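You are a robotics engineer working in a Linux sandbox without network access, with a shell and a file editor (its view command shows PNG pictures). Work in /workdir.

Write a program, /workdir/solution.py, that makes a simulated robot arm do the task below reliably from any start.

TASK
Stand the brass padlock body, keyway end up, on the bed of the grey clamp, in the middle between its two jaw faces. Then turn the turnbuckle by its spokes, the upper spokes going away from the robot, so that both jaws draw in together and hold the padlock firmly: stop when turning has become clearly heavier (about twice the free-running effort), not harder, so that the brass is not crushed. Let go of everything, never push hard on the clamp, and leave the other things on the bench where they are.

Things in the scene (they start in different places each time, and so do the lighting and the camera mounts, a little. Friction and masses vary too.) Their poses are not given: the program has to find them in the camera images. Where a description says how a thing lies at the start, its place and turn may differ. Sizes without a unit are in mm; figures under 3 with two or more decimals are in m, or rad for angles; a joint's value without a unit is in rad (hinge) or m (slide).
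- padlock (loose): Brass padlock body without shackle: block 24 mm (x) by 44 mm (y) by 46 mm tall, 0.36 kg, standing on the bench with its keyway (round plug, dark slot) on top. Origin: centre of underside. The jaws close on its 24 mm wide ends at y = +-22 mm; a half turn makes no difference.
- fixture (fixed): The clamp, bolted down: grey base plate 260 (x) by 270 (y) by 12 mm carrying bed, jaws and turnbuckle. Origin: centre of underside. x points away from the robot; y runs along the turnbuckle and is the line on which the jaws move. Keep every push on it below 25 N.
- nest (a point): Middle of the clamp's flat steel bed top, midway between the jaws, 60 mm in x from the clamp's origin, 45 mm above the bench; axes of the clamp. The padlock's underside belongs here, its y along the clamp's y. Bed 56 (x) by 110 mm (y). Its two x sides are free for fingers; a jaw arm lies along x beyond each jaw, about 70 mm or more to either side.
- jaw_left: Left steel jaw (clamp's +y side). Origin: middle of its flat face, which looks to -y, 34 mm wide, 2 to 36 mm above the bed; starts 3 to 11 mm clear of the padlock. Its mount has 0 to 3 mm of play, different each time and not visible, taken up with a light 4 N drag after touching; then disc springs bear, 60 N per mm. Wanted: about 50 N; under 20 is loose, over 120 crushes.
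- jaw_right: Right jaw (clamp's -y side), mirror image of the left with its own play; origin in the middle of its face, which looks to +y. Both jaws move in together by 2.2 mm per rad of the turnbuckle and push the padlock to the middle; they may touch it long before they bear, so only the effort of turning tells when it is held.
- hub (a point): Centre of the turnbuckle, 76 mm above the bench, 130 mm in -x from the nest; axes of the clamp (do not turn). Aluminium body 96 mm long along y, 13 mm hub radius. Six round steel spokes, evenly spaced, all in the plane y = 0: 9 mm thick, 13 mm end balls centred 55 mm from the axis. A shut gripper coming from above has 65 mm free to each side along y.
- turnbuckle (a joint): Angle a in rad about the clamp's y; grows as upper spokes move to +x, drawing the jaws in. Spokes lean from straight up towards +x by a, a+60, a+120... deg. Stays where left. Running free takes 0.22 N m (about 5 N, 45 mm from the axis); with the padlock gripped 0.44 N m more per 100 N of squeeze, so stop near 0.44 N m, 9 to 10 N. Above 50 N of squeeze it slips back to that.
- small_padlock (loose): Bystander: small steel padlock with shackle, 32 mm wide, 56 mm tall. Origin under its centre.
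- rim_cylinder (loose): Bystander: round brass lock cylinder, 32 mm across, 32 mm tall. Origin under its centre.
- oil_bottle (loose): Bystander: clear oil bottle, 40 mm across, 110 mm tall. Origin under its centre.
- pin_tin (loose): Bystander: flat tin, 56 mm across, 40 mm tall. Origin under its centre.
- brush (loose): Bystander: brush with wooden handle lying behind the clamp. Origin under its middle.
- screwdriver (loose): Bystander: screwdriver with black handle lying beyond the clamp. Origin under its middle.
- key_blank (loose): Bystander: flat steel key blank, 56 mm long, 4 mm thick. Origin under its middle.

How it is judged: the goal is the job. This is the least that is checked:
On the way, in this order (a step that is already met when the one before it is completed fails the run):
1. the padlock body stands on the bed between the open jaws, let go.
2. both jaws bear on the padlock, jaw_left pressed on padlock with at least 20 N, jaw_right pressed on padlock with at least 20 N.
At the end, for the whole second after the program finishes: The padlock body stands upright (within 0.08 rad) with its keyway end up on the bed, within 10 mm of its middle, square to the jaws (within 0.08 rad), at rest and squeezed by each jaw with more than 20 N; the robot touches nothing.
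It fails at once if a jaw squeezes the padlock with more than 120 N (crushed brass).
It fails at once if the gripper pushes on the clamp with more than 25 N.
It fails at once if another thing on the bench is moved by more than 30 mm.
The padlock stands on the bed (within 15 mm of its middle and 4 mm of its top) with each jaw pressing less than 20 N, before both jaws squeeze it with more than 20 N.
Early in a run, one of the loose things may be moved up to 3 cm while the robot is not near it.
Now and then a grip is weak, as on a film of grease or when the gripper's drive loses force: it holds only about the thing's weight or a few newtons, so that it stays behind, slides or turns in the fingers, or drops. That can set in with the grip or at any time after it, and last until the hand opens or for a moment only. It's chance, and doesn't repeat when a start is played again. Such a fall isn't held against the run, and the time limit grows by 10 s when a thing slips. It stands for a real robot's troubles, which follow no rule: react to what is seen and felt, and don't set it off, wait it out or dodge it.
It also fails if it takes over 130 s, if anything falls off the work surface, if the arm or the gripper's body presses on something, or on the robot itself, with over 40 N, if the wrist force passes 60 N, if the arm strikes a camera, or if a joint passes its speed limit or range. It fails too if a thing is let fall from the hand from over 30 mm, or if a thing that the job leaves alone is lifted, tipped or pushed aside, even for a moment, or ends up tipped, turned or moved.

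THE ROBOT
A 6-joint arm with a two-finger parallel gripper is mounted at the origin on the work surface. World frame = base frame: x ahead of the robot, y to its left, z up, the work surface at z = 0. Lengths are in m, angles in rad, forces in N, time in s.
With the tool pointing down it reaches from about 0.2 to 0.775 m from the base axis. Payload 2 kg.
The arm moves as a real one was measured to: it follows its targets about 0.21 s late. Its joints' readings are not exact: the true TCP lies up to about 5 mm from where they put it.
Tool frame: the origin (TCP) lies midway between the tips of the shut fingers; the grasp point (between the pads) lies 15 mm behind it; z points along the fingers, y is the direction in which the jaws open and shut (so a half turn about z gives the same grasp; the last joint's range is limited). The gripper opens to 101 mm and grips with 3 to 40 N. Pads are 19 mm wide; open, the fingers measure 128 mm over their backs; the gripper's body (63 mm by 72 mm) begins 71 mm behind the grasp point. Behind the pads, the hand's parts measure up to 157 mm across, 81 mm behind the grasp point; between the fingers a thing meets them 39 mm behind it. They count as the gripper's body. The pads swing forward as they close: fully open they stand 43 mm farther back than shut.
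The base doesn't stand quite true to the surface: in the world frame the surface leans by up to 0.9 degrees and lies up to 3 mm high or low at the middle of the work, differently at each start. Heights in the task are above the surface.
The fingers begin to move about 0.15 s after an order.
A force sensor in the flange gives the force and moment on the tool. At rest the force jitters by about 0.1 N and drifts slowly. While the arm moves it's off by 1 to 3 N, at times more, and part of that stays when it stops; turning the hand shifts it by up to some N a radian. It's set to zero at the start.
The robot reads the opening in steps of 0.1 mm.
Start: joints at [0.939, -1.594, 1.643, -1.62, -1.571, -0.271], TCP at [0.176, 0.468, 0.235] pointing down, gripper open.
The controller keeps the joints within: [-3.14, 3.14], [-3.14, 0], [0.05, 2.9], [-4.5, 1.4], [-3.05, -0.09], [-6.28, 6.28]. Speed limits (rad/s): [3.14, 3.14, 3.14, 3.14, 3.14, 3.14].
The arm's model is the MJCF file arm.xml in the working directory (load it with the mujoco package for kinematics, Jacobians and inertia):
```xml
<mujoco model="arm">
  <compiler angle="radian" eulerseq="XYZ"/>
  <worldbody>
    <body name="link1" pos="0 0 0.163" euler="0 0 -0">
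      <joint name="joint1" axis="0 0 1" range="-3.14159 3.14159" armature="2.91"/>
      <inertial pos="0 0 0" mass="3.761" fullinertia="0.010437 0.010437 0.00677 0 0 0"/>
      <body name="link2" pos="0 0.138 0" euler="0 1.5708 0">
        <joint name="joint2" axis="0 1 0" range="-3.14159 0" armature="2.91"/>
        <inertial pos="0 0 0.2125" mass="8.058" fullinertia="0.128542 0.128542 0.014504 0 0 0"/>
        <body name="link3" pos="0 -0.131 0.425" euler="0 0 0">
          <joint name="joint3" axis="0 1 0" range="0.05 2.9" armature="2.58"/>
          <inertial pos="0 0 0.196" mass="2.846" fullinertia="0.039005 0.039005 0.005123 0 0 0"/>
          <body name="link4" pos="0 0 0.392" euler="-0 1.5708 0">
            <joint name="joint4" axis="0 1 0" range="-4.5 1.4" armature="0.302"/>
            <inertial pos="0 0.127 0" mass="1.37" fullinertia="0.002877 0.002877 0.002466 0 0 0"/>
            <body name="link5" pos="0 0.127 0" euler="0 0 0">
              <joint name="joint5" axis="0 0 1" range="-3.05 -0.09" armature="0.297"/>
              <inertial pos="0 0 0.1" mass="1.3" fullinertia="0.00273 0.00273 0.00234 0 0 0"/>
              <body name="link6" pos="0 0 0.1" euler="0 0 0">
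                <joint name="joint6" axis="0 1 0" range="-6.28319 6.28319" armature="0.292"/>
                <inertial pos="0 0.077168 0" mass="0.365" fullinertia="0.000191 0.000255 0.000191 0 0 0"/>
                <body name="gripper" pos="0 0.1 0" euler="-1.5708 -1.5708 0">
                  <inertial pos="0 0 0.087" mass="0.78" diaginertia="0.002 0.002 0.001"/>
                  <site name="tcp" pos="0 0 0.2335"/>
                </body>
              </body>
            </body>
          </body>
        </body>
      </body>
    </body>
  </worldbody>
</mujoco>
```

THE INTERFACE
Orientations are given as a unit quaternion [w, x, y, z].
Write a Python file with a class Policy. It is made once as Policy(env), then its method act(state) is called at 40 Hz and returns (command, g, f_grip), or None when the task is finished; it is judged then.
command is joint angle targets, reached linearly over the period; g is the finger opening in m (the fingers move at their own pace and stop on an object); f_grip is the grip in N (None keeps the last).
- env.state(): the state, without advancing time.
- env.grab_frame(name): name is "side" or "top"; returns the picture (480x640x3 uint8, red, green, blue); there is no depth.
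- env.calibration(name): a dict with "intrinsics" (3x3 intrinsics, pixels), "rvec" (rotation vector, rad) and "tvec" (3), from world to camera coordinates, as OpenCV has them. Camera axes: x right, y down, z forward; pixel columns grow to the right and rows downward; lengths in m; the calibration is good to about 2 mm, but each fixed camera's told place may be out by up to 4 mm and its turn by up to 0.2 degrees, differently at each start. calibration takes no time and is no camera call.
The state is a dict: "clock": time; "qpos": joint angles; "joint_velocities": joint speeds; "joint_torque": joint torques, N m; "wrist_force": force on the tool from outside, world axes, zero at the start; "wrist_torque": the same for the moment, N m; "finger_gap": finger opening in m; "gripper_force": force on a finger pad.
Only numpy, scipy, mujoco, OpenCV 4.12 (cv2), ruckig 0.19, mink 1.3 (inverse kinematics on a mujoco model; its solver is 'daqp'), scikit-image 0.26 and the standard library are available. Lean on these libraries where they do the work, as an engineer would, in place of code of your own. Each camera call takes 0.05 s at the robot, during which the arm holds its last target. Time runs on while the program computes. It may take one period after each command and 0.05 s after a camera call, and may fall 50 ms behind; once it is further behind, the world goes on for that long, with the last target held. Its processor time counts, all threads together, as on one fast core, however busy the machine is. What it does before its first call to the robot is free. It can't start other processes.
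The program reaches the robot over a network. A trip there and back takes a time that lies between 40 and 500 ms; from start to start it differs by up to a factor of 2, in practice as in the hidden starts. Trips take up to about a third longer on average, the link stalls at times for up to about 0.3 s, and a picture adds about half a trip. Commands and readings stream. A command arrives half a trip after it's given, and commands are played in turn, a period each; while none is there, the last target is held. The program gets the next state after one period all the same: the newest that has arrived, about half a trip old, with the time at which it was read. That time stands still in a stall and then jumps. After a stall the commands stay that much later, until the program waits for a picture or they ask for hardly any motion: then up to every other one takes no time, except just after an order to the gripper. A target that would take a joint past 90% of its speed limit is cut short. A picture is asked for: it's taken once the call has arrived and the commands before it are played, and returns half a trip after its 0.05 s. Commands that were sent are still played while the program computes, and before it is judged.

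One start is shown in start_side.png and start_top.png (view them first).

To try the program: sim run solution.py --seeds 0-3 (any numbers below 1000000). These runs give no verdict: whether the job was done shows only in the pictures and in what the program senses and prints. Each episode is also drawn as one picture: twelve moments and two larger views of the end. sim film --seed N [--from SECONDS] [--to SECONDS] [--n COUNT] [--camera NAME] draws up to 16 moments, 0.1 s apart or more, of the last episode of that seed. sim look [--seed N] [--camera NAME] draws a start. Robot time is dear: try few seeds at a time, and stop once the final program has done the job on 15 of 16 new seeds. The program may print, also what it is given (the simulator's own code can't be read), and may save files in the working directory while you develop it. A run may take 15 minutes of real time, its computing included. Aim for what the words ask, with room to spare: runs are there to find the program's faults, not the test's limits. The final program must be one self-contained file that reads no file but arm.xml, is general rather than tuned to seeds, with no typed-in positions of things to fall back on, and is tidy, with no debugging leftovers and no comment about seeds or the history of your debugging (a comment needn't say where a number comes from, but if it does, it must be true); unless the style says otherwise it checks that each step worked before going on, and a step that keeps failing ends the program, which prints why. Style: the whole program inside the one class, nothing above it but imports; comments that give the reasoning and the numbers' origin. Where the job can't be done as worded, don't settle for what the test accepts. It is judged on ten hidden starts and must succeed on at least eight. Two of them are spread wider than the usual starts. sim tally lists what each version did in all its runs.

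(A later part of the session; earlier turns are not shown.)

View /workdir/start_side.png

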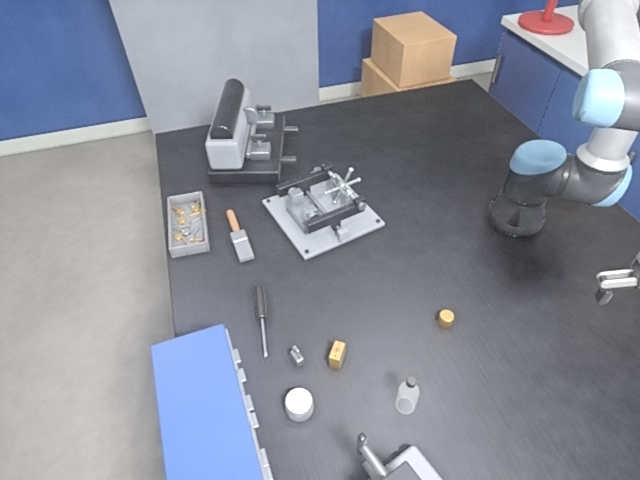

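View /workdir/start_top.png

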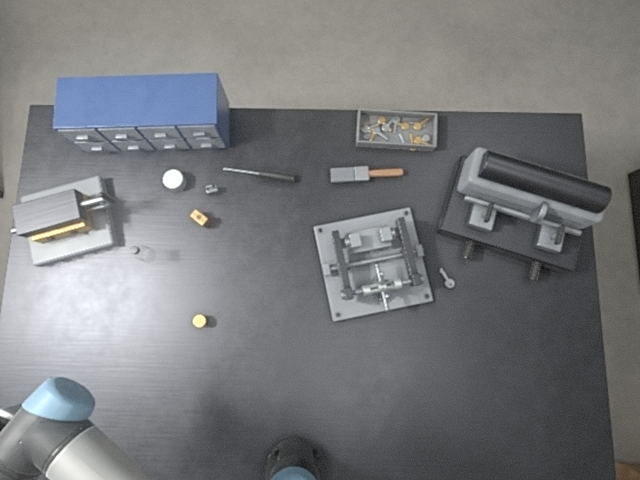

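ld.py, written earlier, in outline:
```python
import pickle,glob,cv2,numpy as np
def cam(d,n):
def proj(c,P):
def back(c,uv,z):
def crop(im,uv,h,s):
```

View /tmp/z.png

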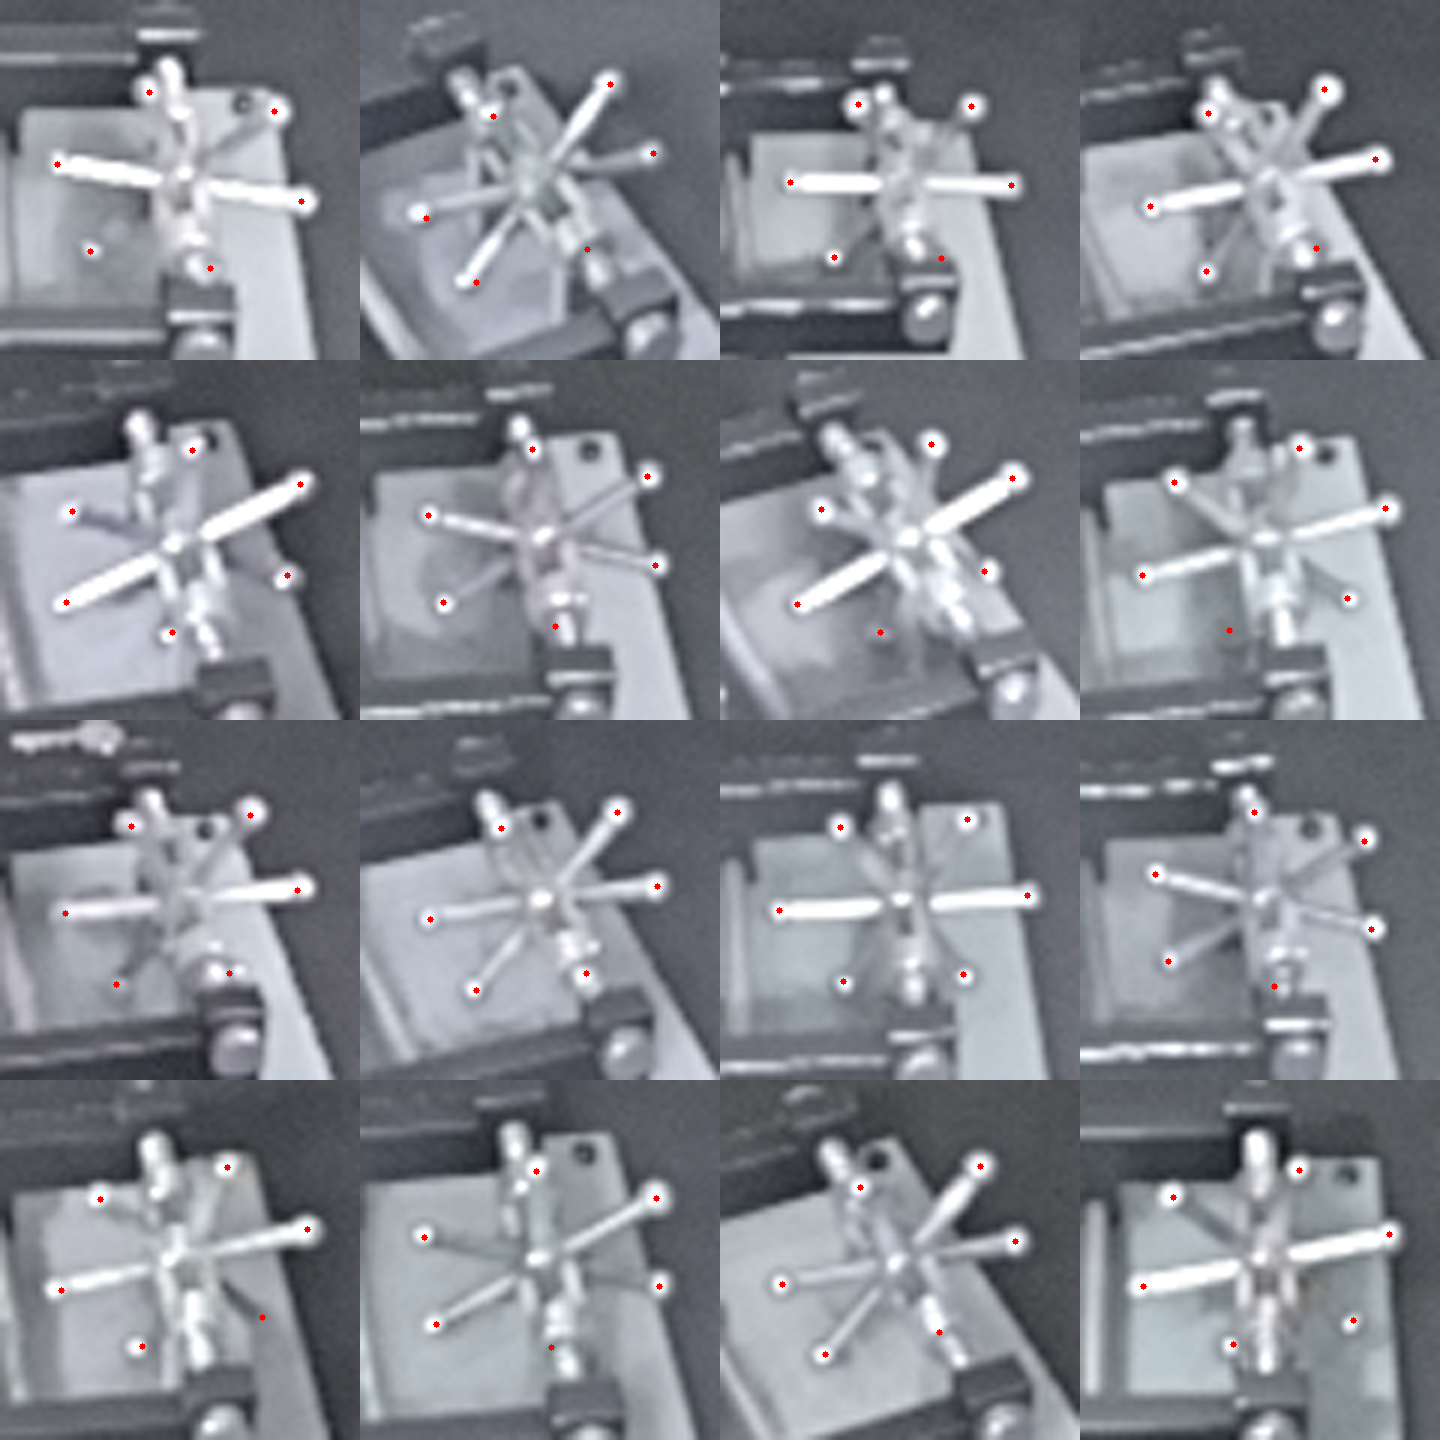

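```bash
cd /workdir; mkdir -p logs; cat > devtail.py <<'E'

import pickle, time
Base = Policy
class Policy(Base):
    def __init__(s, env):
        super().__init__(env); s.key='%04d'%(int(abs(env.calibration('top')['tvec'][1])*1e7)%10000)
        s.fh=open('logs/%d_%s.pkl'%(time.time(),s.key),'wb'); s.tag=''; print('key',s.key)
        s._d('cal',{n+'_cal':env.calibration(n) for n in('top','side')})
    def _d(s,*a): pickle.dump(a,s.fh); s.fh.flush()
    def _look(s,*n):
        p=super()._look(*n); s._d('pic',p,s.state,s._hand(),{k:tuple(v) for k,v in s.views.items()},s.clamp); return p
    def _trace(s,*a): s._d('tr',s.state['clock'],*a)
    def _fit_block(s,pictures,*a,**k):
        r=super()._fit_block(pictures,*a,**k); s._d('fit',list(pictures),a,k,r); return r
    def act(s,st):
        c=super().act(st); g=s.script; names=[]
        while g is not None and getattr(g,'gi_frame',None): names.append(g.gi_code.co_name); g=g.gi_yieldfrom
        s._d('st',st,s.point,s._hand()[0],names); return c
E
cat > dev.sh <<'E'
cat solution.py devtail.py > dev.py; sim run dev.py --seeds $1
E
cat >> ld.py <<'E'
def load(key=''):
    f=open(sorted(glob.glob('/workdir/logs/*%s.pkl'%key))[-1],'rb');o=[]
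    while 1:
        try:o.append(pickle.load(f))
        except Exception: return o
E
cat > pl.py <<'E'
from ld import *
import sys
L=load(sys.argv[1]);a,b=map(float,sys.argv[2:4]) if len(sys.argv)>2 else (0,999)
log=[l for l in L if l[0]=='st' and a<=l[1]['clock']<=b]
g=lambda k:np.array([l[1][k] for l in log]);tags=[(l[4][-2] if len(l[4])>1 else '')[1:5] for l in log]
P=np.array([l[3] for l in log]);T=np.array([l[2] for l in log])
plot(g('clock'),[('F',g('wrist_force')),('M',g('wrist_torque')),('gap/gf',np.c_[g('finger_gap')*1e3,g('gripper_force')]),('z',np.c_[P[:,2],T[:,2]])],tags)
tr=[l for l in L if l[0]=='tr']
if tr:
  c=lambda i:np.array([l[i] for l in tr])
  plot(np.arange(len(tr)),[('now aim',np.c_[c(2),c(3)]),('effort',c(4)),('push, F',np.c_[c(6),c(5)]),('Mx Mz*10',c(7)[:,[0,2]]*[1,10])],fn='/tmp/p2.png')
E
sh dev.sh 0
```

```text
seed 0: ran (36.04 s, 0.49 s of it while the program computed)
  peaks (forces smoothed over 0.04 s; joint_speed as a share of its limit): {'wrist_N': 1.47, 'joint_speed': 0.32}
  printed:
    key 5238
    [  0.9 s] cands [np.float64(0.42), np.float64(0.08)]
    [  0.9 s] top [0.5174 0.4001 0.023 ] 0.259 0.08
    [  0.9 s] side [0.5087 0.3938 0.023 ] 0.261 0.09
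    [  0.9 s] adjust 5.6 [-0.3 -1.  -0.6  0.9 -0.4  0.3  0.8 -0.3  0.3  0.   0.5 -0.3  0.7  0.2
      2. ]
    [  4.1 s] looking again: the padlock is no longer where it was seen
    [  7.8 s] cands [np.float64(0.42), np.float64(0.08)]
    [  7.8 s] top [0.5203 0.3833 0.023 ] 0.252 0.08
    [  7.8 s] side [0.5115 0.3769 0.023 ] 0.257 0.10
    [  7.8 s] adjust 5.8 [-0.3 -1.  -0.6  0.9 -0.4  0.3  0.8 -0.3  0.3 -0.   0.5 -0.3  0.7  0.2
      2. ]
    [ 10.9 s] looking again: the padlock is no longer where it was seen
    [ 14.6 s] cands [np.float64(0.42), np.float64(0.08)]
    [ 14.6 s] top [0.5203 0.3834 0.023 ] 0.249 0.08
    [ 14.6 s] side [0.5115 0.3769 0.023 ] 0.257 0.10
    [ 14.6 s] adjust 5.8 [-0.3 -1.  -0.6  0.9 -0.4  0.3  0.8 -0.3  0.3 -0.   0.5 -0.3  0.7  0.2
      2. ]
    [ 17.8 s] looking again: the padlock is no longer where it was seen
    [ 21.5 s] cands [np.float64(0.42), np.float64(0.08)]
    [ 21.5 s] top [0.5203 0.3834 0.023 ] 0.250 0.08
    [ 21.5 s] side [0.5115 0.3769 0.023 ] 0.257 0.10
    [ 21.5 s] adjust 5.8 [-0.3 -1.  -0.7  0.9 -0.4  0.3  0.8 -0.3  0.3 -0.   0.5 -0.3  0.7  0.2
      2. ]
    [ 24.8 s] looking again: the padlock is no longer where it was seen
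    [ 28.4 s] cands [np.float64(0.42), np.float64(0.08)]
    [ 28.4 s] top [0.5203 0.3834 0.023 ] 0.249 0.08
    [ 28.4 s] side [0.5115 0.3769 0.023 ] 0.257 0.10
    [ 28.4 s] adjust 5.8 [-0.3 -1.  -0.6  0.9 -0.4  0.3  0.8 -0.3  0.3 -0.   0.5 -0.3  0.7  0.2
      2. ]
    [ 31.7 s] looking again: the padlock is no longer where it was seen
    [ 34.4 s] giving up: five tries at standing the padlock on the bed failed
seed 0 drawn, picture: /workdir/pics/film_20_0.png
1 run
```

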